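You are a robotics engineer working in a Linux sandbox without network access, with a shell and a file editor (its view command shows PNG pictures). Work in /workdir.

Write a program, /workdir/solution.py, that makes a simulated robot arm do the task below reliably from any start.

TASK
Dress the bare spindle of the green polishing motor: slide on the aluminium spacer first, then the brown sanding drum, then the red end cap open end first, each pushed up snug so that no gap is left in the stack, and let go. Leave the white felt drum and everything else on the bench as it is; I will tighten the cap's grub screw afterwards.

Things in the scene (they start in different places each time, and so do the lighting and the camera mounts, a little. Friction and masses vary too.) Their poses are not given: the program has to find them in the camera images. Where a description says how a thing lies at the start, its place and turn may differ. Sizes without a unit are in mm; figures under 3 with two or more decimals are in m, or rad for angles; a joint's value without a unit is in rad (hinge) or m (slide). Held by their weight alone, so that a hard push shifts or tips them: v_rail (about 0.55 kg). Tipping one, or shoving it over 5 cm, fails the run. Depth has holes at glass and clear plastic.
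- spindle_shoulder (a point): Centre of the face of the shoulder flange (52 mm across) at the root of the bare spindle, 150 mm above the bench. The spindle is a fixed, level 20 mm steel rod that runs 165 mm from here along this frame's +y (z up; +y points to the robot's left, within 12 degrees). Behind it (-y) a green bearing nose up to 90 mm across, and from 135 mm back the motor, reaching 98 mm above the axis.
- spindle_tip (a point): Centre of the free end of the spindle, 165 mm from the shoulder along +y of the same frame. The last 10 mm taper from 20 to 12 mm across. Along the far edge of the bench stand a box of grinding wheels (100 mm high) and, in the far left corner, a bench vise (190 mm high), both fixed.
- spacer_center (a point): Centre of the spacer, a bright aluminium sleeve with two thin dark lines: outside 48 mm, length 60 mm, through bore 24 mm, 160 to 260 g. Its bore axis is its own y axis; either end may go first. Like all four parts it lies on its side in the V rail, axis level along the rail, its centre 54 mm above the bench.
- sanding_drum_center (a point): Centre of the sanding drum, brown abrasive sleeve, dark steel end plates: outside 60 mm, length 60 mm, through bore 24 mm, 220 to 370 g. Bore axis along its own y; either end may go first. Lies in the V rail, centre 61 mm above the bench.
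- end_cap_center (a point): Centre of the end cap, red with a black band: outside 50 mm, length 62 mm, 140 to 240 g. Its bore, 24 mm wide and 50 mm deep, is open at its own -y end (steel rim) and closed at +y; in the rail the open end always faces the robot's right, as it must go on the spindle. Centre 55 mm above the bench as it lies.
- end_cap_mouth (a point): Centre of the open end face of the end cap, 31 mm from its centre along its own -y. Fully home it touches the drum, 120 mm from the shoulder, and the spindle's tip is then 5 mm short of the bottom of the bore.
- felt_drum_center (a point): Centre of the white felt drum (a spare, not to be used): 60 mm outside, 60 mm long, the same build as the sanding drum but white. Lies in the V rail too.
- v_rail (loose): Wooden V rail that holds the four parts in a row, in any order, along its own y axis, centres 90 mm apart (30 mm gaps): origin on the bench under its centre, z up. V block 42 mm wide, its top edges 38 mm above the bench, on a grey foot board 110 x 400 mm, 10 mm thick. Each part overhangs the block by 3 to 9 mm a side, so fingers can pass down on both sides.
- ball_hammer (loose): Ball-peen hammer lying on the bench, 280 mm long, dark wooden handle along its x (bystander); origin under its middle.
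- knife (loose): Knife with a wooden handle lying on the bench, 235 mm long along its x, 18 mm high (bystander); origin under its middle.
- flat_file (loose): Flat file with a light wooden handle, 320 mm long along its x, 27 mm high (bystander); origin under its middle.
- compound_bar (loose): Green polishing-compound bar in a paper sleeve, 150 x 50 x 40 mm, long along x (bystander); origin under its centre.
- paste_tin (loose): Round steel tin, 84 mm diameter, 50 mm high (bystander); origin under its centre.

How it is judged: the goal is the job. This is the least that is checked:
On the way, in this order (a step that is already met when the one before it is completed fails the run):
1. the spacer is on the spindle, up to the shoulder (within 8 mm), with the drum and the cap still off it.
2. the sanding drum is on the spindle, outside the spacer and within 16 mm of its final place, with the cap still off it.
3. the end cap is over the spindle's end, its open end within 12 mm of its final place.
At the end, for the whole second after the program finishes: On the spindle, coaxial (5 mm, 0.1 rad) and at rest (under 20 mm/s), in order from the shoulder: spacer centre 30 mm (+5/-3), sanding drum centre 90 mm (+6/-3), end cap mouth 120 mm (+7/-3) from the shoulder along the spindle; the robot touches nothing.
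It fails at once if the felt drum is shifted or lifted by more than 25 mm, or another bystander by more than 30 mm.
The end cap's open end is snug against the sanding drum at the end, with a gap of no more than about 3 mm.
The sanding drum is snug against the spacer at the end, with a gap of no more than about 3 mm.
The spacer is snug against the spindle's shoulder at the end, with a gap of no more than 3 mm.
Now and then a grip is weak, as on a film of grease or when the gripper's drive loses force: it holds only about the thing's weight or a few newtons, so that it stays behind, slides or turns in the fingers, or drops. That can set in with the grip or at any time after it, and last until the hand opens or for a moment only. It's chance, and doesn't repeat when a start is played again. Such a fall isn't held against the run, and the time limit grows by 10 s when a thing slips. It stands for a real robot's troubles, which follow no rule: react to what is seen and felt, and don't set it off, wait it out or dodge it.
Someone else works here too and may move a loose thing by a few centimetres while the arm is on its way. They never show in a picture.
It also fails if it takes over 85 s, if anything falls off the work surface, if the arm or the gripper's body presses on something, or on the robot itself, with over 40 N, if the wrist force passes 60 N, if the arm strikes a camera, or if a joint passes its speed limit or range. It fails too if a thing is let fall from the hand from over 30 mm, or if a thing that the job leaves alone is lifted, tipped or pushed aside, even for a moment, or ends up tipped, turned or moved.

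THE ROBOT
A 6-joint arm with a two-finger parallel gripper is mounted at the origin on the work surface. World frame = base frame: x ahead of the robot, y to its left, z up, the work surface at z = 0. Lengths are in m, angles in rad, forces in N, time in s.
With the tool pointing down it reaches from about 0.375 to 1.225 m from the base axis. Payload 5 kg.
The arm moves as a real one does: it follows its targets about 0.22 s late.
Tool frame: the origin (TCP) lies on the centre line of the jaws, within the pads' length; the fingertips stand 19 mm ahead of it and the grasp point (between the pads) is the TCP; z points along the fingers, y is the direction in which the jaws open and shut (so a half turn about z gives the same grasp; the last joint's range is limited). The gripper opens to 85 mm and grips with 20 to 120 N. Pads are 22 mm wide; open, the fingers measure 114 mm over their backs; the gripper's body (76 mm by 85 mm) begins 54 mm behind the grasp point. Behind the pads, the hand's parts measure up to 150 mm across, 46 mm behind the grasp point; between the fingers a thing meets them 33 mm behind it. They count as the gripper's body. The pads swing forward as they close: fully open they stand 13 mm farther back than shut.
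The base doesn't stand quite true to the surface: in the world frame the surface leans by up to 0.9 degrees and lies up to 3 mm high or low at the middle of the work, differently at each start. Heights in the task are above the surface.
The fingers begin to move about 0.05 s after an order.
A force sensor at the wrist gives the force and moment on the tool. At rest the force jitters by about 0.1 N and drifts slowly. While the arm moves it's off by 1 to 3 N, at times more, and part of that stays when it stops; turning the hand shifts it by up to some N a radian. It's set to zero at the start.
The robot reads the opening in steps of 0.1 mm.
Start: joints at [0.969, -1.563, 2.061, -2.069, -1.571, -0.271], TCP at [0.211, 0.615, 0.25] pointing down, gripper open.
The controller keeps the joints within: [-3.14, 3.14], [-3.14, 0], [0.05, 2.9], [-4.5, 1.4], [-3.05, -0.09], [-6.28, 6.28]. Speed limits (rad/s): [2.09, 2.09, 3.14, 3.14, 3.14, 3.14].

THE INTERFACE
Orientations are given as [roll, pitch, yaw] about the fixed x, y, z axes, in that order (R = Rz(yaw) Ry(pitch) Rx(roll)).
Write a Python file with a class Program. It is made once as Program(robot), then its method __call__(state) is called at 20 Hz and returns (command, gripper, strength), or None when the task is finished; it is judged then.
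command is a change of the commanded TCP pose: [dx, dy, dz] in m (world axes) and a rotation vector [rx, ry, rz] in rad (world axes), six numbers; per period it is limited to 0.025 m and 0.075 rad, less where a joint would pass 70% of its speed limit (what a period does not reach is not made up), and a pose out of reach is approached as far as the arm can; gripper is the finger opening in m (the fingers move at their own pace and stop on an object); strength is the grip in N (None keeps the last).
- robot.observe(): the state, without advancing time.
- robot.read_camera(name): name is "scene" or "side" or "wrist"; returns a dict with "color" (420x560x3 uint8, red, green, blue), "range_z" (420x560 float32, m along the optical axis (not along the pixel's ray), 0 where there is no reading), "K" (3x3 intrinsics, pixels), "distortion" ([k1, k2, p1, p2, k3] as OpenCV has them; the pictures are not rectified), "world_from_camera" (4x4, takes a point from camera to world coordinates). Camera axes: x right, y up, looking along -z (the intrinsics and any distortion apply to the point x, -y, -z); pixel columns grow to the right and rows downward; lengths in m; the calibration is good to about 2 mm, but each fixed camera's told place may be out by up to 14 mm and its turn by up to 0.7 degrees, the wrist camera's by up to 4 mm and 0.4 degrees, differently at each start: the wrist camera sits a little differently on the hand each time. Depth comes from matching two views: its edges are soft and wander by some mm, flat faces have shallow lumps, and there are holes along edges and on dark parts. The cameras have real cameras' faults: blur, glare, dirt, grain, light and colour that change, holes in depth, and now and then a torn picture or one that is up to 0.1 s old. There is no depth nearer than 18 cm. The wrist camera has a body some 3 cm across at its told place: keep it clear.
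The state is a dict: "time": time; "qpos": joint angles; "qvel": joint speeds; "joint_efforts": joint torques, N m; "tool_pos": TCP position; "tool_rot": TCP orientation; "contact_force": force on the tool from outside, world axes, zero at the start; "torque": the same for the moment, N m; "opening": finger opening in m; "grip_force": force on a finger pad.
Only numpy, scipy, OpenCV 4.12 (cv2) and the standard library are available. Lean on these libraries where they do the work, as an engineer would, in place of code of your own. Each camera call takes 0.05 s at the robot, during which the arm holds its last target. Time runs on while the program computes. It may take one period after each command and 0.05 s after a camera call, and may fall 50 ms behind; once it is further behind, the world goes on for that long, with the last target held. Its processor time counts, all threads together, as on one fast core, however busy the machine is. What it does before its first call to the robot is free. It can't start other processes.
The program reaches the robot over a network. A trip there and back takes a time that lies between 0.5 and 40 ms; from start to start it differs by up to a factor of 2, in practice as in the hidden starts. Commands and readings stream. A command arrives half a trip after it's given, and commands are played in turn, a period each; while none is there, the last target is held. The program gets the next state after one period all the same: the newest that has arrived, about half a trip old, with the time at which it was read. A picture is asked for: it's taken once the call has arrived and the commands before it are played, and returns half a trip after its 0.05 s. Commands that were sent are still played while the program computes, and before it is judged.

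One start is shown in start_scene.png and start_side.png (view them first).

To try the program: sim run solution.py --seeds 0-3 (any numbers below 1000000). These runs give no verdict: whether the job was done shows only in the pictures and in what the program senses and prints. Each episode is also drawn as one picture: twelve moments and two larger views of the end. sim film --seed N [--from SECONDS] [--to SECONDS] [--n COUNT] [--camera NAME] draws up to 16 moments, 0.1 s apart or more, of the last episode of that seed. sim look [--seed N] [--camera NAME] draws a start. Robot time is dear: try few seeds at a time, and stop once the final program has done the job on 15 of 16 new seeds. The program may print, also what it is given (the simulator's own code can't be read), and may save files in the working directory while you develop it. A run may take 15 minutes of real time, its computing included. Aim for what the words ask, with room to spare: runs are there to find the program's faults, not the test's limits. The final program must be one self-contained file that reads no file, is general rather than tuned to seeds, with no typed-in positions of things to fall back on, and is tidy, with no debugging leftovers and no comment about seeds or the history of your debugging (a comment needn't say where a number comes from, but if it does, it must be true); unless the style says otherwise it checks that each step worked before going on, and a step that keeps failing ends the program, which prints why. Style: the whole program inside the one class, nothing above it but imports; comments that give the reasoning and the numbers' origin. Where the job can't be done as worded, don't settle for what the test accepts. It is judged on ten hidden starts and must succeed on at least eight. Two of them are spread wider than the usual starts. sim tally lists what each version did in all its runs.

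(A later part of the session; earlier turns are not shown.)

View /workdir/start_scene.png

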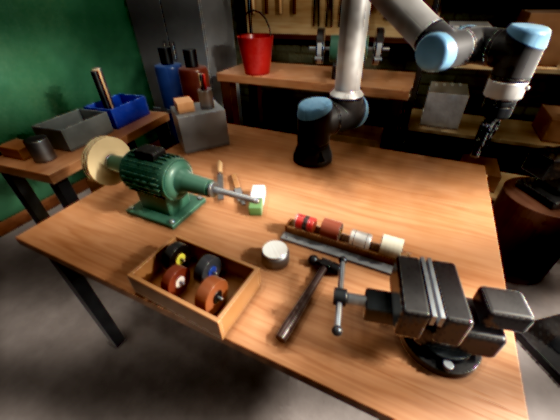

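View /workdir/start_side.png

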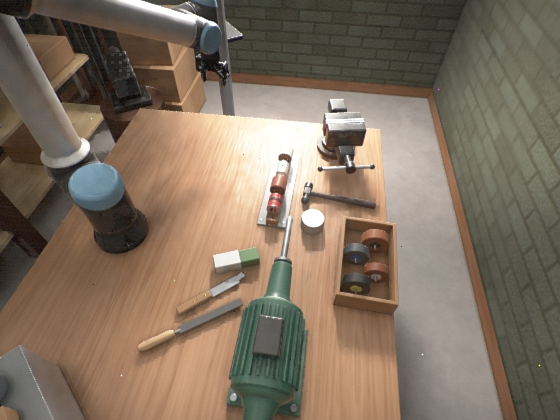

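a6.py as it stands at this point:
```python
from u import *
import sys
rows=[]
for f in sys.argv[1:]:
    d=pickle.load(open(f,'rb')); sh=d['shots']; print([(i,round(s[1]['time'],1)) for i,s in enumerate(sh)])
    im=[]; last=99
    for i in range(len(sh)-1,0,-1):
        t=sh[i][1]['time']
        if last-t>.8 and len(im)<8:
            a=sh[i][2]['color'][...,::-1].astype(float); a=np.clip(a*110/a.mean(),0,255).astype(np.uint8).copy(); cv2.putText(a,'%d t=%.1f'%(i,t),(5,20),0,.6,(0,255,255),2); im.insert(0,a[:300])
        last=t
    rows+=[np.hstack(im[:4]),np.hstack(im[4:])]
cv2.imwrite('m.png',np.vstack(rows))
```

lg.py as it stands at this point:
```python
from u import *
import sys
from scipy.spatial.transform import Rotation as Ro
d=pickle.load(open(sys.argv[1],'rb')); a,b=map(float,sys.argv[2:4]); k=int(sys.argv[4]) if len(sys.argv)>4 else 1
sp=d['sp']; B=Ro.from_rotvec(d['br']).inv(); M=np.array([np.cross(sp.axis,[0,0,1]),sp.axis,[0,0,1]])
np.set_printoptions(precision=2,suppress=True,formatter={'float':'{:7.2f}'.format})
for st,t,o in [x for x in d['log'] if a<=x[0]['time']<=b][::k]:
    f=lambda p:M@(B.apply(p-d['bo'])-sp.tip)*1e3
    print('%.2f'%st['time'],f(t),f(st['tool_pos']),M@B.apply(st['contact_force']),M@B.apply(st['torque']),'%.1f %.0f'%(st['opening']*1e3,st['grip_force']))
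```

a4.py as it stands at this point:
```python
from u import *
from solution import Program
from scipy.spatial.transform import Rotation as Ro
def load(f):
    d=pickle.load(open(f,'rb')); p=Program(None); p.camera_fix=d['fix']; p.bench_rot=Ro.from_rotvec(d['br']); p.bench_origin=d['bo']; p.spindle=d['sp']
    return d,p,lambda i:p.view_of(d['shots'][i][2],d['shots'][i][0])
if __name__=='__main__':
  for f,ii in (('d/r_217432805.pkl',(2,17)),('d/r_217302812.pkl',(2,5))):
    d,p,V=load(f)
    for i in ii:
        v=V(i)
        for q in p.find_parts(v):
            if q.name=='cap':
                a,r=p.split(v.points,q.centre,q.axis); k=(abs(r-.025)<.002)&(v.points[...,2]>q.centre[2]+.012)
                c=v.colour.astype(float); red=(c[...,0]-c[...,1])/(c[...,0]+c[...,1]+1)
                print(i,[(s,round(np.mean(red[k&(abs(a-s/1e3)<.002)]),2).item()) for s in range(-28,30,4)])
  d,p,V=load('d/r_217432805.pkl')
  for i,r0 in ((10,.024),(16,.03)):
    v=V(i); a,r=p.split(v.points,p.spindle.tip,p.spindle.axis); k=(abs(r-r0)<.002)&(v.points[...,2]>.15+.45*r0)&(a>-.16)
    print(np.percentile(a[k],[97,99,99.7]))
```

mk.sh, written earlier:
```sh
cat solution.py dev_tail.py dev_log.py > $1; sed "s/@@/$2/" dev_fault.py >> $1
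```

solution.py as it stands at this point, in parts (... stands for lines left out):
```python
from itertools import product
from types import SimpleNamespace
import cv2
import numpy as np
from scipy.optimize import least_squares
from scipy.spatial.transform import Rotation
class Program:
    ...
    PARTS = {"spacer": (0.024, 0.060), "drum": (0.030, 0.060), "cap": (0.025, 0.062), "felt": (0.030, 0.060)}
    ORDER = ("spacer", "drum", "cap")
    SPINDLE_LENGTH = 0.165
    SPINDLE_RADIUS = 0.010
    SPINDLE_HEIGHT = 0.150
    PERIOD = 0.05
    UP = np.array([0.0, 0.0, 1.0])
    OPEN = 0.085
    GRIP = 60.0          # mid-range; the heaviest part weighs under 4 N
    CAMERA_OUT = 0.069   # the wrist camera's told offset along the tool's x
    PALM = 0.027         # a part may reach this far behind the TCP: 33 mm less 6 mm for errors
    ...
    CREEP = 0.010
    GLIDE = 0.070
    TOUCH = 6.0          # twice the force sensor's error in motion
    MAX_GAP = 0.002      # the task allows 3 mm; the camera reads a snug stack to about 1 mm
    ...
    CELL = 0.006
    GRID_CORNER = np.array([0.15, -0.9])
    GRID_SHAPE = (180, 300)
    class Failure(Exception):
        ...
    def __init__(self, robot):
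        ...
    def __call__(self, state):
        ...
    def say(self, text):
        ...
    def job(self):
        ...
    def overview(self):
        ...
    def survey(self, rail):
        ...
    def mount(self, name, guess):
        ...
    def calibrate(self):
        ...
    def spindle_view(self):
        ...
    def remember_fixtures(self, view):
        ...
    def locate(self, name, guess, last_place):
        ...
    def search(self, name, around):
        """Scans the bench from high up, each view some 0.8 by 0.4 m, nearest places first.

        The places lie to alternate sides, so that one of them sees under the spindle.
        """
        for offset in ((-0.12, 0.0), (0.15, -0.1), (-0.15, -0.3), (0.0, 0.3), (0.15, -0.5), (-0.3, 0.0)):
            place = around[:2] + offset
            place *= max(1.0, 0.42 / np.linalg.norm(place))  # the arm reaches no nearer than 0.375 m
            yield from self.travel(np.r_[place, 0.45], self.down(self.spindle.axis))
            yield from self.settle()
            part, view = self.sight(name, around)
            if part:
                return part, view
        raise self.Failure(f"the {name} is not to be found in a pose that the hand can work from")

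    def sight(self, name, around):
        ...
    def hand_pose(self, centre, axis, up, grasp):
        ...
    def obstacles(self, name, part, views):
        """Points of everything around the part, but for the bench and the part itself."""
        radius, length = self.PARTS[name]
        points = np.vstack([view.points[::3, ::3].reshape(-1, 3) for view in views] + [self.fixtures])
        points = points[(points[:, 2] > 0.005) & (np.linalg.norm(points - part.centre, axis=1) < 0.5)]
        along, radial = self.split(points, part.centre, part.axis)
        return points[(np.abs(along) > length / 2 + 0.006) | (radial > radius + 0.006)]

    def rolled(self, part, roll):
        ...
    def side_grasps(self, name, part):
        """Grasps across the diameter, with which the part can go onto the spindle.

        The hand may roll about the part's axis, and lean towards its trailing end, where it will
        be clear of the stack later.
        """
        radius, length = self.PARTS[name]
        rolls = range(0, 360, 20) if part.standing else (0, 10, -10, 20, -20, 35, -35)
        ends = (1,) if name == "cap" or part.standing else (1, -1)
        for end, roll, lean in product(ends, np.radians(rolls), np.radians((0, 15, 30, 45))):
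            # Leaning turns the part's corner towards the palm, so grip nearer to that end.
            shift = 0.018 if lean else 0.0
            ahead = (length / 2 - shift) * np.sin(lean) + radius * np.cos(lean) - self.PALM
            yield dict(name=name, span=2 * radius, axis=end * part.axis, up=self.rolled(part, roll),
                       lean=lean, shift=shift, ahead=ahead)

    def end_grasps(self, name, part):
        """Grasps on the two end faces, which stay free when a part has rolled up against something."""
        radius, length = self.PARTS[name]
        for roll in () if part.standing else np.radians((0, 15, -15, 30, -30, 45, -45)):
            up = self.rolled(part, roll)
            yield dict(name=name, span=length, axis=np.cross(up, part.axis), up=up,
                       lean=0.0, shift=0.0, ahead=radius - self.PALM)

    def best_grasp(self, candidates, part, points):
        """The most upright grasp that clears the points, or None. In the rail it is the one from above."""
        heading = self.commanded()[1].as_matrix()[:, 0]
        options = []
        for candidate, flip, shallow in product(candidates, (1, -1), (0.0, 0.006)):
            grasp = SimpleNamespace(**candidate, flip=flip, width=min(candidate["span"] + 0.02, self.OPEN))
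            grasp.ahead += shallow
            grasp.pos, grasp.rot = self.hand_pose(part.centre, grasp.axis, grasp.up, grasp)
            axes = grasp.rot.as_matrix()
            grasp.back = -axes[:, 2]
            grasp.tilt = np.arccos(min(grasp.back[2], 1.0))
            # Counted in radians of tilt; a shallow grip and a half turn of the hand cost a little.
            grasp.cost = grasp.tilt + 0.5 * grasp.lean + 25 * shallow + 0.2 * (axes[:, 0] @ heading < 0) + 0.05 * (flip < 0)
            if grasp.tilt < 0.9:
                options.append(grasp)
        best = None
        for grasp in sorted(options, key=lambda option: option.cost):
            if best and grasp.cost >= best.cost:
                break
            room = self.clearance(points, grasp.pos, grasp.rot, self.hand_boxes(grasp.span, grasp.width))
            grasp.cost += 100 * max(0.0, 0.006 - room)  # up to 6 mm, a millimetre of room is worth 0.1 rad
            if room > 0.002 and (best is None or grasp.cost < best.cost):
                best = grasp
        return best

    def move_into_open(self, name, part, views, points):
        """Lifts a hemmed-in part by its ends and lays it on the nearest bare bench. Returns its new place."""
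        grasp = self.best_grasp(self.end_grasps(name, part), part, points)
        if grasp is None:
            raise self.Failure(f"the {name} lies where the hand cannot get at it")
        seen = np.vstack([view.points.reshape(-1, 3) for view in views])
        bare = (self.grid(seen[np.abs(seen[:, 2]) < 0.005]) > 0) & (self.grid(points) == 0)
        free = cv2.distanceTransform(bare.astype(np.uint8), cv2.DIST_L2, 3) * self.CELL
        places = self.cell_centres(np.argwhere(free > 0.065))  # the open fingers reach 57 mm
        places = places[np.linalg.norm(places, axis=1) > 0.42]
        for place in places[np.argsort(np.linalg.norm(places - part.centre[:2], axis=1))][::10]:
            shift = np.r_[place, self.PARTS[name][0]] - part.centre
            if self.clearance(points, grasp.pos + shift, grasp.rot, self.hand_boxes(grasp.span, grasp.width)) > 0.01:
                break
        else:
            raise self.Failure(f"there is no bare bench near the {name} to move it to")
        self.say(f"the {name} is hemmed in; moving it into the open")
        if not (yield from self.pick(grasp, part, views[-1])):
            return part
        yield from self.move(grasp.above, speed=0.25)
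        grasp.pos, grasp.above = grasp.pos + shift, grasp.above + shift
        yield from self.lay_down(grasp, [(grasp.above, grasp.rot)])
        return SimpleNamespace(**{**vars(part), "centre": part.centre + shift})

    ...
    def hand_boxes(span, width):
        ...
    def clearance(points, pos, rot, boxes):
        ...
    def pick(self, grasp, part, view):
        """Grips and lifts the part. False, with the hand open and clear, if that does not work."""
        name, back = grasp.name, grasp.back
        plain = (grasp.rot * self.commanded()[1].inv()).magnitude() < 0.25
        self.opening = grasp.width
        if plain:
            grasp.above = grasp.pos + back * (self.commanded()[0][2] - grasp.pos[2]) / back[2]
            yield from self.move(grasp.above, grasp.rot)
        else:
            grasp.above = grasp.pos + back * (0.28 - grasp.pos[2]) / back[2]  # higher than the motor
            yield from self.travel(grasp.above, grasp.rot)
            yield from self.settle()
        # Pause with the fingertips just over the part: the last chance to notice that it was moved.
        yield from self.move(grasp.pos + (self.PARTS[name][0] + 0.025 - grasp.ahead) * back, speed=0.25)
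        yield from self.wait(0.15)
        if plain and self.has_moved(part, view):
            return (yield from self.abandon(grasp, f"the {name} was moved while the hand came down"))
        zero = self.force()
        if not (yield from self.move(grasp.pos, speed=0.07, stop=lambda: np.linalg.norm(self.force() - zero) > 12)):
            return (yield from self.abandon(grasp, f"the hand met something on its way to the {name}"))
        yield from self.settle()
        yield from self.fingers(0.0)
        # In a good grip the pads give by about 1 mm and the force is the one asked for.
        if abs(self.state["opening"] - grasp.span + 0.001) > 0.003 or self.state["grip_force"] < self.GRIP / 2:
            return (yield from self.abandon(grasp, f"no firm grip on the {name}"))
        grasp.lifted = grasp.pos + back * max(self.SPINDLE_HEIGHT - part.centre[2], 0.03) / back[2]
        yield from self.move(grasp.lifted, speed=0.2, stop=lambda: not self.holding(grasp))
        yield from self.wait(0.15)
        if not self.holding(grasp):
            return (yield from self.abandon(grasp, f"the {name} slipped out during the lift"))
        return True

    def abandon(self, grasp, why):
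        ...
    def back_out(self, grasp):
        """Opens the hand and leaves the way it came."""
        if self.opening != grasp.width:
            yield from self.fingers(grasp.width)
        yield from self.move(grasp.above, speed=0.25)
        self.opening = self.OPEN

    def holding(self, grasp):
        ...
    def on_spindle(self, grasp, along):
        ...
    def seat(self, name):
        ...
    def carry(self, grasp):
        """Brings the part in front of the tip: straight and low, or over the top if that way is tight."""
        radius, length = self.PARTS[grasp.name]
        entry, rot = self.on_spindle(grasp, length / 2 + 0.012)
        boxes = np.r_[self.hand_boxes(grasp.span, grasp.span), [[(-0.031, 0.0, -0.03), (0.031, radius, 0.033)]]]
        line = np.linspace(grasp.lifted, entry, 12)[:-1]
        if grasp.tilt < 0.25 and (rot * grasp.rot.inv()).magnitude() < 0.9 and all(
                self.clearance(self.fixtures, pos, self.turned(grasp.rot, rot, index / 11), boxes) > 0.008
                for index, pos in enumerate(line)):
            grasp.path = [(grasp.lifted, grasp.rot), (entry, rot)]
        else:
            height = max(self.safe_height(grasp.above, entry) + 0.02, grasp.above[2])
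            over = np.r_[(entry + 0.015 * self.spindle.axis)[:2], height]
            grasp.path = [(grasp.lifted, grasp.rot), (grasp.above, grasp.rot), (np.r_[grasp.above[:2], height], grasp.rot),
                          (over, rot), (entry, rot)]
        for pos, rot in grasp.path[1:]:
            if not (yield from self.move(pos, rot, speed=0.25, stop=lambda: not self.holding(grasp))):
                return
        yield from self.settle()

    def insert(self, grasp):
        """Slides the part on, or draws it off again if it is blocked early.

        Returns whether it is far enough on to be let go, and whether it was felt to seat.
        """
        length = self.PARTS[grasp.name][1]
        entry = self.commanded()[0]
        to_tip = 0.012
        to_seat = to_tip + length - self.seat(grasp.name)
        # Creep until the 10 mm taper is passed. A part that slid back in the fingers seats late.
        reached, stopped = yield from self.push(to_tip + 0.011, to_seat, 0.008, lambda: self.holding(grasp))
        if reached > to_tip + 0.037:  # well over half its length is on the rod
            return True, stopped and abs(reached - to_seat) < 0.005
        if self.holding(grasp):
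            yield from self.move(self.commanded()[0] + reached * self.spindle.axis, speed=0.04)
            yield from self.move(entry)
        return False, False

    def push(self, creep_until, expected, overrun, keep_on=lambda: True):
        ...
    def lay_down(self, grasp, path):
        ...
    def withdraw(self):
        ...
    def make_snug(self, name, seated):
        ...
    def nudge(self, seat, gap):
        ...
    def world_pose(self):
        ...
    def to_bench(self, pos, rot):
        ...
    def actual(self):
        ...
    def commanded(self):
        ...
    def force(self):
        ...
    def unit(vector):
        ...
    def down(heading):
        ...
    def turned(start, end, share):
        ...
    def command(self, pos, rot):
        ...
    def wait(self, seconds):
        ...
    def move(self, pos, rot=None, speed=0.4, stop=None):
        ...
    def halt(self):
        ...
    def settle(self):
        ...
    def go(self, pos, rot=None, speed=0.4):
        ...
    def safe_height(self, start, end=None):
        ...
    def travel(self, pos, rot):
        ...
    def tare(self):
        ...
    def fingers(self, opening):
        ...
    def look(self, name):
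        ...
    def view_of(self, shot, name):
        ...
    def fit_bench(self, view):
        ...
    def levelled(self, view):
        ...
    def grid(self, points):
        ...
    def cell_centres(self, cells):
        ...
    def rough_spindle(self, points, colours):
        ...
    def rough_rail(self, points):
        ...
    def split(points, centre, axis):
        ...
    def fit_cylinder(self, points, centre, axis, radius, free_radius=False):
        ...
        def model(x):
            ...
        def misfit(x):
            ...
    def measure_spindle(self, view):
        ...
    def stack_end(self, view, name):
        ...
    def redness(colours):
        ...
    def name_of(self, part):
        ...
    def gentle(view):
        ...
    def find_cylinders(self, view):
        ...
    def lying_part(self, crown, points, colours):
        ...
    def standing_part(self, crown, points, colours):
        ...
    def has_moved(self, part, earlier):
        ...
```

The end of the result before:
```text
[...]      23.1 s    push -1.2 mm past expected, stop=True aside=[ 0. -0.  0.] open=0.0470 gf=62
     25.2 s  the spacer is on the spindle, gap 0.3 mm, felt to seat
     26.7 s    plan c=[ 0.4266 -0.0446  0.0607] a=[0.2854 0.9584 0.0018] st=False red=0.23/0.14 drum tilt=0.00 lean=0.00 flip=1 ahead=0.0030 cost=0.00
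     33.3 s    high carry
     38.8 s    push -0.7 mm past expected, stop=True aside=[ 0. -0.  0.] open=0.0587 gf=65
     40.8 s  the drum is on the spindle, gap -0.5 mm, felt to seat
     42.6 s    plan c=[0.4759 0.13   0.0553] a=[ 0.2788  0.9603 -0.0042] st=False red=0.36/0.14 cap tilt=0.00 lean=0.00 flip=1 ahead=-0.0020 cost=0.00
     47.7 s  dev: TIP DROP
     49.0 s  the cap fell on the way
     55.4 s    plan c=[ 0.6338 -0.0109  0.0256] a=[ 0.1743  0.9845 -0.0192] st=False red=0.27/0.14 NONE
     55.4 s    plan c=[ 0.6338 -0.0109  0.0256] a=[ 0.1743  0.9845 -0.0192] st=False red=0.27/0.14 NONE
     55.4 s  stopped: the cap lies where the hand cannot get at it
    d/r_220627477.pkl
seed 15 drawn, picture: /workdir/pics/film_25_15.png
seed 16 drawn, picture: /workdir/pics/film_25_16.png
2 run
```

```bash
cd /workdir; python3 a6.py d/r_219956373.pkl d/r_220716878.pkl d/r_220627477.pkl >/dev/null; python3 lg.py d/r_220716878.pkl 14 25 4 | cut -c1-6,33-85,110-140;  python3 lg.py d/r_220340725.pkl 44 62 10 | cut -c1-6,33-85,110-140
```

View /workdir/m.png

```text
14.00 [ -36.81  386.99  -72.67] [  -2.24    0.54    0.58] [ 68.0 0
14.20 [ -36.82  387.00  -86.39] [  -1.68    0.59    0.10] [ 68.0 0
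14.40 [ -36.96  386.92  -96.75] [  -1.32    0.48   -0.34] [ 68.0 0
14.60 [ -36.90  386.96  -99.65] [  -1.52    0.26    0.22] [ 68.0 0
14.80 [ -36.90  386.97 -100.07] [  -1.44    0.41    0.34] [ 59.8 0
15.00 [ -36.65  387.06  -99.82] [  -3.78   -0.12    7.27] [ 47.0 62
15.20 [ -36.96  386.94  -99.30] [  -1.35    0.29   -2.92] [ 47.4 33
15.40 [ -37.16  386.86  -84.24] [  -0.97    0.21   -1.03] [ 47.5 29
15.60 [ -36.73  386.98  -50.70] [  -1.60    0.80   -1.07] [ 47.5 29
15.80 [ -36.51  387.06  -17.99] [  -2.11    1.83   -0.76] [ 47.5 29
16.00 [ -36.78  386.83   -5.56] [  -2.43   -0.24   -0.77] [ 47.5 29
16.20 [ -35.50  373.98   -3.60] [  -1.59    2.01   -2.81] [ 47.5 29
16.40 [ -31.05  335.19   -3.34] [  -1.19    2.72   -1.85] [ 47.5 29
16.60 [ -25.67  287.49   -3.17] [  -1.31   -0.23   -2.62] [ 47.5 29
16.80 [ -20.46  238.50   -3.22] [  -0.76   -0.18   -2.09] [ 47.5 29
17.00 [ -15.21  189.32   -3.23] [  -1.09    0.09   -0.27] [ 47.5 29
17.20 [  -9.96  140.14   -3.21] [  -2.26    2.12   -3.59] [ 47.5 29
17.40 [  -4.69   91.08   -3.16] [  -2.80   -0.17   -1.76] [ 47.5 29
17.60 [  -1.09   54.47   -3.16] [  -0.84   -1.86   -0.84] [ 47.5 29
17.80 [  -0.24   43.90   -3.15] [  -0.73    0.03   -2.10] [ 47.5 29
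18.00 [  -0.16   42.31   -3.17] [  -1.06    0.53   -1.65] [ 47.5 29
18.20 [  -0.15   42.09   -3.18] [  -1.00    0.42   -1.87] [ 47.5 29
18.40 [  -0.17   41.28   -3.19] [  -1.03    0.31   -1.95] [ 47.5 29
18.60 [  -0.19   39.52   -3.21] [  -1.18    0.59   -2.03] [ 47.5 29
18.80 [  -0.15   37.54   -3.17] [  -1.11    0.76   -1.95] [ 47.5 29
19.00 [  -0.15   35.52   -3.16] [  -1.18    0.10   -1.86] [ 47.5 29
19.20 [  -0.14   33.54   -3.16] [  -1.22    0.38   -1.81] [ 47.5 29
19.40 [  -0.16   31.53   -3.19] [  -0.72    0.52   -1.55] [ 47.5 29
19.60 [  -0.15   29.54   -3.15] [  -0.92    0.80   -2.16] [ 47.5 29
19.80 [  -0.17   27.54   -3.18] [  -1.20    0.64   -1.47] [ 47.5 29
20.00 [  -0.15   25.52   -3.15] [  -0.97    0.67   -1.46] [ 47.5 29
20.20 [  -0.16   23.56   -3.18] [  -1.15    0.52   -1.97] [ 47.5 29
20.40 [  -0.15   21.55   -3.17] [  -0.53    0.64   -2.12] [ 47.5 29
20.60 [  -0.15   19.51   -3.17] [  -0.28    0.26   -1.37] [ 47.5 29
20.80 [  -0.17   17.56   -3.18] [  -0.72    0.33   -1.67] [ 47.5 29
21.00 [  -0.15   12.73   -3.17] [  -0.20    1.18   -1.70] [ 47.5 29
21.20 [  -0.14    1.05   -3.17] [  -0.68   -0.34   -1.19] [ 47.5 29
21.40 [  -0.09  -12.64   -3.17] [  -1.13    0.62   -1.81] [ 47.5 29
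21.60 [  -0.12  -26.58   -3.18] [  -0.47    0.48   -2.49] [ 47.5 29
21.80 [  -0.09  -40.56   -3.17] [  -1.18    0.74   -2.68] [ 47.5 29
22.00 [  -0.09  -54.56   -3.18] [  -0.13    0.23   -1.72] [ 47.5 29
22.20 [  -0.09  -68.57   -3.16] [  -1.12   -0.22   -2.14] [ 47.5 29
22.40 [  -0.10  -82.55   -3.18] [  -0.50   -0.11   -1.09] [ 47.5 29
22.60 [  -0.09  -96.54   -3.19] [  -0.02   -1.33   -2.00] [ 47.5 29
22.80 [  -0.10 -110.54   -3.17] [  -0.76    1.48   -1.64] [ 47.5 29
23.00 [  -0.10 -121.50   -3.17] [  -0.74    0.66   -1.68] [ 47.5 29
23.20 [  -0.12 -126.20   -3.17] [  -0.86    0.55   -1.87] [ 47.5 29
23.40 [  -0.14 -128.63   -3.17] [  -0.88    0.55   -2.28] [ 47.5 29
23.60 [  -0.13 -130.70   -3.18] [  -0.94    0.29   -1.90] [ 47.5 29
23.80 [  -0.13 -132.71   -3.18] [  -1.17    0.51   -1.63] [ 47.5 29
24.00 [  -0.14 -134.71   -3.18] [  -1.16    1.83   -1.89] [ 47.5 29
24.20 [  -0.18 -136.54   -3.24] [  -0.67    2.14   -1.28] [ 47.5 28
24.40 [  -0.16 -138.56   -3.22] [  -1.38    2.47   -1.16] [ 47.5 27
24.60 [  -0.11 -140.55   -3.15] [  -1.64    2.82    0.25] [ 47.5 27
24.80 [  -0.12 -142.40   -3.13] [  -1.60    2.90    0.05] [ 47.5 27
25.00 [  -0.12 -142.96   -3.17] [  -0.98    0.52    0.05] [ 48.9 0
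44.02 [ -17.25   60.94   57.46] [  -0.43   -0.13   -0.36] [ 85.0 0
44.98 [ -18.54   61.22   57.79] [  -0.91    0.76    0.87] [ 80.0 0
45.48 [ -41.23   63.73   82.74] [   0.03   -0.60   -0.26] [ 80.0 0
45.98 [ -67.44   66.81  111.30] [  -0.44    0.89    0.87] [ 80.0 0
46.48 [ -84.35   68.82  129.61] [  -0.28    0.18   -0.03] [ 80.0 0
46.98 [ -84.34   68.84  128.68] [   0.20    0.02    0.24] [ 80.0 0
47.48 [ -60.98   69.41   44.38] [   0.72    1.74   -0.12] [ 80.0 0
47.98 [ -34.69   70.38  -57.04] [   0.45    0.28   -0.40] [ 80.0 0
48.48 [ -28.86   70.67  -78.79] [   0.22   -0.01    0.12] [ 80.0 0
48.98 [ -20.42   70.93 -110.45] [   0.41   -0.20    0.56] [ 80.0 0
49.48 [ -18.68   71.00 -117.04] [   0.06    0.47   -0.27] [ 69.8 0
49.98 [ -20.82   70.92 -110.87] [   0.34    0.16   -4.64] [ 59.4 66
50.48 [ -41.52   70.18  -30.80] [   1.37    0.35   -2.17] [ 59.4 66
50.98 [ -53.29   69.90   10.39] [   0.58    0.65   -5.43] [ 59.4 66
51.48 [ -78.16   68.93  107.32] [  -1.12    0.28   -2.94] [ 59.4 66
51.98 [ -30.74   82.06  130.36] [  -0.97    0.51   -4.45] [ 59.4 66
52.48 [  84.28  110.87  130.49] [   1.70    1.14   -2.48] [ 59.4 66
52.98 [ 107.83  117.19  129.89] [  -0.08    0.27   -3.17] [ 59.4 66
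53.48 [ 119.72  117.61   88.05] [  -0.18    0.39   -3.01] [ 59.4 66
53.98 [ 144.40  118.40   -4.17] [  -0.22    2.07   -1.80] [ 59.4 66
54.48 [ 165.80  119.10  -86.18] [   0.04    0.50   -4.32] [ 59.4 66
54.98 [ 168.01  119.21  -94.06] [   0.11    0.72   -3.21] [ 59.4 66
55.48 [ 168.62  119.22  -96.23] [   0.28    0.70   -3.50] [ 59.4 66
55.98 [ 169.85  119.28 -100.91] [   0.16    0.77   -2.91] [ 59.4 66
56.48 [ 171.13  119.29 -105.64] [   0.28    0.39   -3.26] [ 59.4 66
56.98 [ 172.39  119.35 -110.39] [  -0.37    0.47   -3.15] [ 59.4 66
57.48 [ 173.68  119.38 -115.11] [  -0.04    0.72   -2.80] [ 59.4 66
57.98 [ 174.42  119.37 -117.20] [   0.33    0.19   -1.01] [ 59.4 65
58.48 [ 173.69  119.34 -115.55] [   0.18    0.68   -1.10] [ 80.0 0
58.98 [ 151.53  118.61  -29.63] [  -0.79    0.73   -1.11] [ 80.0 0
59.48 [ 120.47  117.58   87.47] [  -1.42    0.93   -1.93] [ 80.0 0
59.98 [ 115.51  116.55  121.47] [  -1.66    1.02    0.57] [ 85.0 0
60.48 [ 140.41  113.51   92.20] [   0.68    1.43   -1.02] [ 85.0 0
60.98 [ 166.14  110.44   61.45] [  -0.40   -1.41    1.02] [ 85.0 0
61.48 [ 175.39  109.47   50.26] [   0.17   -0.32   -0.03] [ 85.0 0
```

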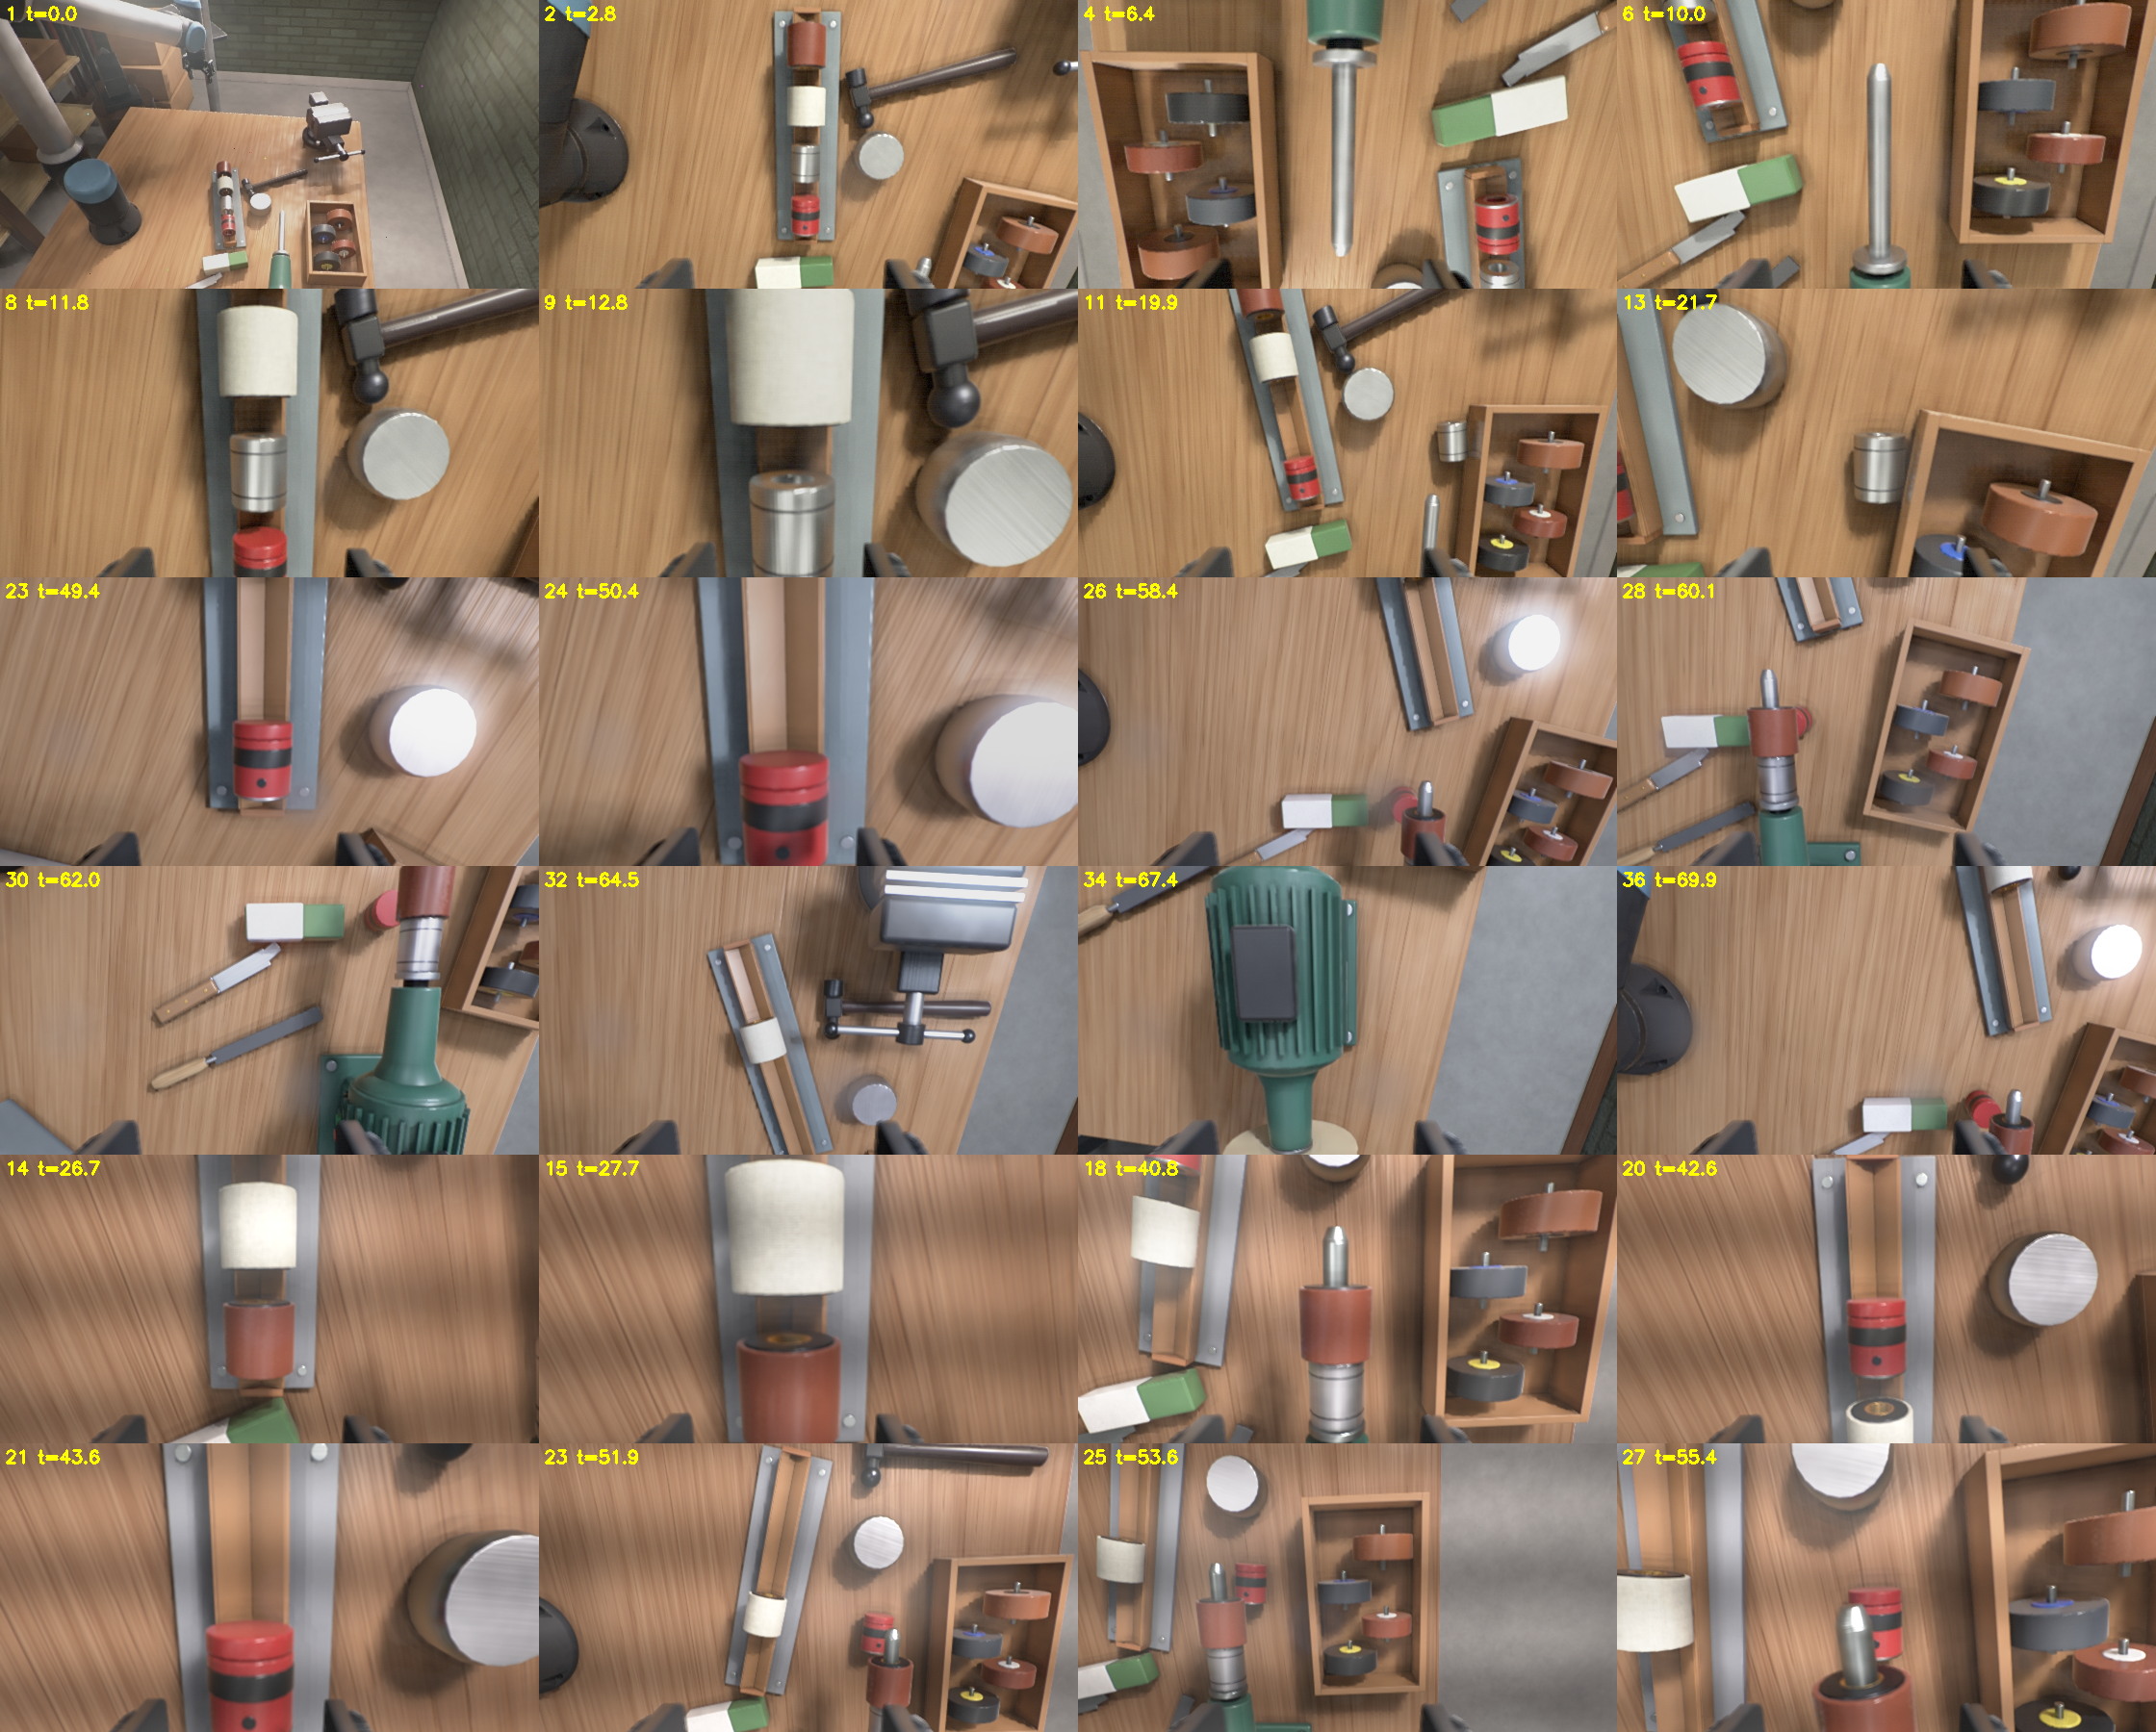

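```bash
cd /workdir; cat > a8.py <<'E'
from a4 import *
from itertools import product
from types import SimpleNamespace as NS
def setup(f,wide,close,name,extra=()):
    d,p,V=load(f); p.red_limit=.14
    for i in (2,4,6)+extra: p.remember_fixtures(V(i))
    p.state=d['shots'][close][1]; p.target=p.world_pose()
    parts=[q for i in (close,wide) for q in p.find_cylinders(V(i)) if p.name_of(q)==name]
    vs=[V(wide),V(close)]
    return d,p,V,parts[0],vs,p.obstacles(name,parts[0],vs)
if __name__=='__main__':
    d,p,V,part,vs,pts=setup('d/r_220627477.pkl',25,27,'cap',(11,18))
    print(part.centre-p.spindle.tip,len(pts))
    res=[]
    for roll,lean,flip,sh in product(range(-40,41,10),(30,37,45,52,60),(1,-1),(0,.006)):
        l=np.radians(lean); g=NS(lean=l,flip=flip,shift=.018,ahead=.013*np.sin(l)+.025*np.cos(l)-.027+sh)
        pos,rot=p.hand_pose(part.centre,part.axis,p.rolled(part,np.radians(roll)),g); B=p.hand_boxes(.05,.07)
        res.append((round(p.clearance(pts,pos,rot,B)*1e3,1),roll,lean,flip,sh,[round(p.clearance(pts,pos,rot,B[k:k+1])*1e3) for k in range(6)]))
    for r in sorted(res,reverse=True)[:12]: print(r)
    for r in res:
        if r[1]==0 and r[2]==45: print(r)
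    d,p,V,part,vs,pts=setup('d/r_219956373.pkl',11,13,'spacer')
    seen=np.vstack([v.points.reshape(-1,3) for v in vs]); bare=(p.grid(seen[np.abs(seen[:,2])<.005])>0)&(p.grid(pts)==0)
    cv2.imwrite('m.png',cv2.resize(bare.astype(np.uint8)*255,None,fx=4,fy=4,interpolation=0))
    d,p,V=load('d/r_220716878.pkl')
    for i in (26,28,30,36):
        P=V(i).points; k=(abs(P[...,2]-.062)<.004)&(np.linalg.norm(P[...,:2]-p.spindle.tip[:2],axis=2)<.09); print(i,k.sum(),P[k].mean(0)-p.spindle.tip,V(i).pose[:3,3]-p.spindle.tip)
E
python3 a8.py
```

View /workdir/m.png

```text
[ 0.0033 -0.0332 -0.1242] 22769
(np.float64(5.0), 0, 37, 1, 0.006, [8, 13, 12, 8, 7, 56])
(np.float64(0.8), 10, 37, 1, 0.006, [1, 14, 1, 8, 7, 50])
(np.float64(0.8), 10, 37, -1, 0.006, [1, 14, 1, 8, 2, 50])
(np.float64(0.3), 0, 45, -1, 0.006, [9, 17, 9, 0, 9, 46])
(np.float64(0.2), -10, 37, 1, 0.006, [1, 11, 20, 7, 3, 57])
(np.float64(0.0), 10, 45, 1, 0.006, [0, 17, 0, 4, 0, 43])
(np.float64(0.0), 10, 45, -1, 0.006, [0, 17, 0, 4, 12, 43])
(np.float64(0.0), 10, 30, 1, 0.006, [2, 11, 4, 0, 23, 51])
(np.float64(0.0), 10, 30, -1, 0.006, [2, 11, 4, 0, 0, 51])
(np.float64(0.0), 0, 60, -1, 0.006, [8, 1, 1, 0, 26, 11])
(np.float64(0.0), 0, 60, -1, 0, [5, 1, 1, 0, 23, 5])
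(np.float64(0.0), 0, 52, 1, 0.006, [8, 13, 7, 0, 0, 27])
(np.float64(0.0), 0, 45, 1, 0, [5, 11, 9, 0, 0, 42])
(np.float64(0.0), 0, 45, 1, 0.006, [9, 17, 9, 0, 0, 46])
(np.float64(0.0), 0, 45, -1, 0, [5, 11, 9, 0, 3, 42])
(np.float64(0.3), 0, 45, -1, 0.006, [9, 17, 9, 0, 9, 46])
26 258 [-0.0071 -0.0658 -0.0884] [-0.1215  0.0989  0.4238]
28 89 [ 0.0241 -0.0704 -0.0883] [ 0.1484 -0.001   0.4238]
30 367 [-0.007  -0.0743 -0.0882] [-0.1514 -0.201   0.4239]
36 389 [-0.0012 -0.069  -0.0887] [-0.1959  0.1159  0.4239]
```

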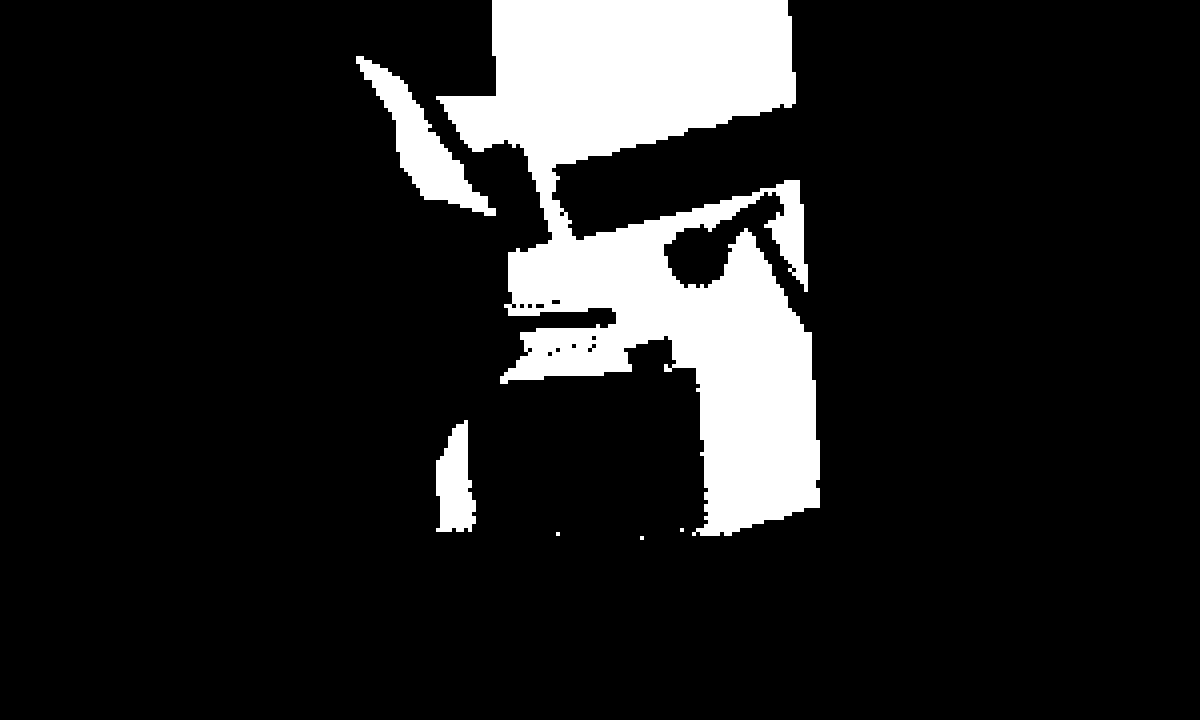

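```bash
cd /workdir; cat ed.py - > e4.py <<'E'
rep('''        return points[(np.abs(along) > length / 2 + 0.006) | (radial > radius + 0.006)]
''','''        points = points[(np.abs(along) > length / 2 + 0.006) | (radial > radius + 0.006)]
        _, one_per_cube = np.unique(np.round(points / 0.004) @ [1e6, 1e3, 1], return_index=True)
        return points[one_per_cube]
''')
rep('''range(0, 360, 20) if part.standing else (0, 10, -10, 20, -20, 35, -35)''','''range(0, 360, 15) if part.standing else (0, 7, -7, 15, -15, 25, -25, 35, -35)''')
rep('''np.radians((0, 15, 30, 45))):''','''np.radians((0, 15, 23, 30, 37, 45, 52))):''')
rep('''np.radians((0, 15, -15, 30, -30, 45, -45)):''','''np.radians(range(-48, 49, 8)):''')
rep('if grasp.tilt < 0.9:','if grasp.tilt < 0.95:')
rep('''            if self.clearance(points, grasp.pos + shift, grasp.rot, self.hand_boxes(grasp.span, grasp.width)) > 0.01:
''','''            over = grasp.pos + shift + 0.01 * grasp.back  # a little short, so that the bench does not count
            if self.clearance(points, over, grasp.rot, self.hand_boxes(grasp.span, grasp.width)) > 0.008:
''')
rep('''        yield from self.move(grasp.above, speed=0.25)
        grasp.pos, grasp.above = grasp.pos + shift, grasp.above + shift
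        yield from self.lay_down(grasp, [(grasp.above, grasp.rot)])
''','''        path = self.high_way(grasp, grasp.above + shift, grasp.rot)
        grasp.pos, grasp.above = grasp.pos + shift, grasp.above + shift
        yield from self.lay_down(grasp, path)
''')
rep('''            height = max(self.safe_height(grasp.above, entry) + 0.02, grasp.above[2])
            over = np.r_[(entry + 0.015 * self.spindle.axis)[:2], height]
            grasp.path = [(grasp.lifted, grasp.rot), (grasp.above, grasp.rot), (np.r_[grasp.above[:2], height], grasp.rot),
                          (over, rot), (entry, rot)]
''','''            before = entry + 0.015 * self.spindle.axis
            grasp.path = [(grasp.lifted, grasp.rot), *self.high_way(grasp, before, rot), (entry, rot)]
''')
rep('''    def insert(self, grasp):''','''    def high_way(self, grasp, goal, rot):
        """Poses that take a lifted part over everything to a place above the goal."""
        height = max(self.safe_height(grasp.above, goal) + 0.02, grasp.above[2])  # the part hangs below the fingers
        path = [(grasp.above, grasp.rot)] if grasp.tilt > 0.1 else []
        return path + [(np.r_[grasp.above[:2], height], grasp.rot), (np.r_[goal[:2], height], rot)]

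    def insert(self, grasp):''')
rep('''            grasp.above = grasp.pos + back * (0.28 - grasp.pos[2]) / back[2]  # higher than the motor
''','''            height = self.safe_height(grasp.pos, grasp.pos + 0.3 * back) + 0.03  # a tilted hand reaches lower
            grasp.above = grasp.pos + back * (height - grasp.pos[2]) / back[2]
''')
rep('''/ back[2]
        yield from self.move(grasp.lifted''','''/ back[2]
        grasp.lifted[:2] += grasp.shift * grasp.axis[:2]  # keeps a part held off-centre in the way the hand came by
        yield from self.move(grasp.lifted''')
rep('''        yield from self.move(grasp.above, speed=0.25)
        self.opening = self.OPEN''','''        yield from self.move(grasp.above, speed=0.35)
        self.opening = self.OPEN''')
rep('''        """Scans the bench from high up, each view some 0.8 by 0.4 m, nearest places first.

        The places lie to alternate sides, so that one of them sees under the spindle.
        """
        for offset in ((-0.12, 0.0), (0.15, -0.1), (-0.15, -0.3), (0.0, 0.3), (0.15, -0.5), (-0.3, 0.0)):''',
'''        """Scans the bench from high up, each view some 0.8 by 0.4 m, nearest places first.

        The first two places lie well to either side, so as to see under the spindle.
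        """
        for offset in ((-0.2, -0.06), (0.28, -0.08), (0.0, 0.06), (0.05, 0.32), (-0.15, -0.32), (0.15, -0.5)):''')
rep('np.r_[place, 0.45]','np.r_[place, 0.42]')
rep('''        entry, rot = self.on_spindle(grasp, length / 2 + 0.012)''','''        entry, rot = self.on_spindle(grasp, length / 2 + self.LEAD_IN)''')
rep('''        to_tip = 0.012
        to_seat = to_tip + length''','''        to_seat = self.LEAD_IN + length''')
rep('self.push(to_tip + 0.011','self.push(self.LEAD_IN + 0.011')
rep('reached > to_tip + 0.037','reached > self.LEAD_IN + 0.037')
rep('''    MAX_GAP =''','''    LEAD_IN = 0.010      # start this far from the tip; a part turned in the fingers juts out up to 9 mm
    MAX_GAP =''')
rep("juts out up to 9 mm","juts out")
open('solution.py','w').write(s)
E
python3 e4.py; sh mk.sh f1.py "spacer=('drop',14)"; sh mk.sh f3.py "cap=('tip',0.010)"
sim run f1.py --seeds 11 | cut -c1-190;  sim run f3.py --seeds 15-16 | cut -c1-190
```

```text
seed 11: ran (23.8 s, 0.62 s of it while the program computed)
  peaks (forces smoothed over 0.04 s; joint_speed as a share of its limit): {'wrist_N': 13.31, 'joint_speed': 0.44}
  printed:
      2.8 s    survey drum:[0.3714 0.2673],0.27 felt:[0.3928 0.1824],0.01 spacer:[0.4157 0.0954],0.01 cap:[0.4378 0.0082],0.42
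     11.8 s    plan c=[0.4129 0.0985 0.0525] a=[-0.2648  0.9643  0.0075] st=False red=0.01/0.14 spacer tilt=0.01 lean=0.00 flip=1 ahead=-0.0030 cost=0.01
     16.4 s  dev: DROP at [0.502  0.0823 0.1476]
     17.3 s  the spacer fell on the way
     22.1 s    plan c=[0.6873 0.0524 0.0226] a=[-0.0785  0.9969  0.0002] st=False red=0.04/0.14 NONE
     22.1 s    plan c=[0.6873 0.0524 0.0226] a=[-0.0785  0.9969  0.0002] st=False red=0.04/0.14 NONE
     22.1 s  stopped: the spacer lies where the hand cannot get at it
    d/r_220921324.pkl
seed 11 drawn, picture: /workdir/pics/film_26_11.png
1 run
seed 15: ran (63.08 s, 0.39 s of it while the program computed)
  peaks (forces smoothed over 0.04 s; joint_speed as a share of its limit): {'wrist_N': 19.44, 'joint_speed': 0.4}
  printed:
      2.7 s    survey felt:[0.5504 0.31  ],0.00 drum:[0.5873 0.2272],0.25 spacer:[0.5147 0.3902],0.00 cap:[0.6244 0.1454],0.41
     12.3 s    plan c=[0.5176 0.3957 0.0529] a=[-0.4114  0.9115 -0.0012] st=False red=0.01/0.12 spacer tilt=0.00 lean=0.00 flip=1 ahead=-0.0030 cost=0.00
     24.4 s    push -0.1 mm past expected, stop=True aside=[0. 0. 0.] open=0.0470 gf=62
     26.5 s  the spacer is on the spindle, gap 0.0 mm, felt to seat
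     28.3 s    plan c=[0.5929 0.2314 0.0606] a=[-0.4118  0.9113  0.0016] st=False red=0.24/0.12 drum tilt=0.00 lean=0.00 flip=1 ahead=0.0030 cost=0.00
     38.8 s    push -0.1 mm past expected, stop=True aside=[ 0. -0.  0.] open=0.0587 gf=65
     40.8 s  the drum is on the spindle, gap -1.2 mm, felt to seat
     42.5 s    plan c=[0.6307 0.1502 0.0553] a=[-0.4139  0.9103 -0.0048] st=False red=0.41/0.12 cap tilt=0.00 lean=0.00 flip=1 ahead=-0.0020 cost=0.00
     47.3 s  dev: TIP DROP
     48.6 s  the cap fell on the way
     61.6 s  stopped: the cap is not to be found in a pose that the hand can work from
    d/r_221200775.pkl
seed 16: ran (69.88 s, 0.57 s of it while the program computed)
  peaks (forces smoothed over 0.04 s; joint_speed as a share of its limit): {'wrist_N': 25.51, 'joint_speed': 0.45}
  printed:
      2.7 s    survey felt:[0.4486 0.0367],0.02 drum:[ 0.4254 -0.0454],0.26 spacer:[0.4972 0.2108],0.02 cap:[0.4737 0.1283],0.33
     11.5 s    plan c=[0.4984 0.2137 0.0529] a=[ 0.2885  0.9575 -0.0004] st=False red=0.02/0.14 spacer tilt=0.00 lean=0.00 flip=1 ahead=-0.0030 cost=0.00
     23.0 s    push -1.3 mm past expected, stop=True aside=[ 0. -0.  0.] open=0.0470 gf=62
     25.0 s  the spacer is on the spindle, gap 0.5 mm, felt to seat
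     26.6 s    plan c=[ 0.4265 -0.0443  0.0607] a=[ 0.2859  0.9583 -0.002 ] st=False red=0.23/0.14 drum tilt=0.00 lean=0.00 flip=1 ahead=0.0030 cost=0.00
     33.1 s    high carry
     38.3 s    push -0.8 mm past expected, stop=True aside=[ 0. -0.  0.] open=0.0587 gf=65
     40.3 s  the drum is on the spindle, gap -0.4 mm, felt to seat
     42.1 s    plan c=[0.4758 0.1302 0.0553] a=[ 0.2879  0.9577 -0.0005] st=False red=0.36/0.14 cap tilt=0.00 lean=0.00 flip=1 ahead=-0.0020 cost=0.00
     47.3 s  dev: TIP DROP
     48.6 s  the cap fell on the way
     53.2 s    plan c=[ 0.6321 -0.011   0.0255] a=[ 0.1669  0.9858 -0.0182] st=False red=0.34/0.14 cap tilt=0.66 lean=0.65 flip=1 ahead=0.0068 cost=1.21
     61.4 s    high carry
     65.9 s    push -0.0 mm past expected, stop=True aside=[ 0. -0.  0.] open=0.0484 gf=63
     68.3 s  the cap is on the spindle, gap -0.5 mm, felt to seat
     68.3 s  done: spacer, drum and cap are on the spindle and snug
    d/r_221223628.pkl
seed 15 drawn, picture: /workdir/pics/film_28_15.png
seed 16 drawn, picture: /workdir/pics/film_28_16.png
2 run
```

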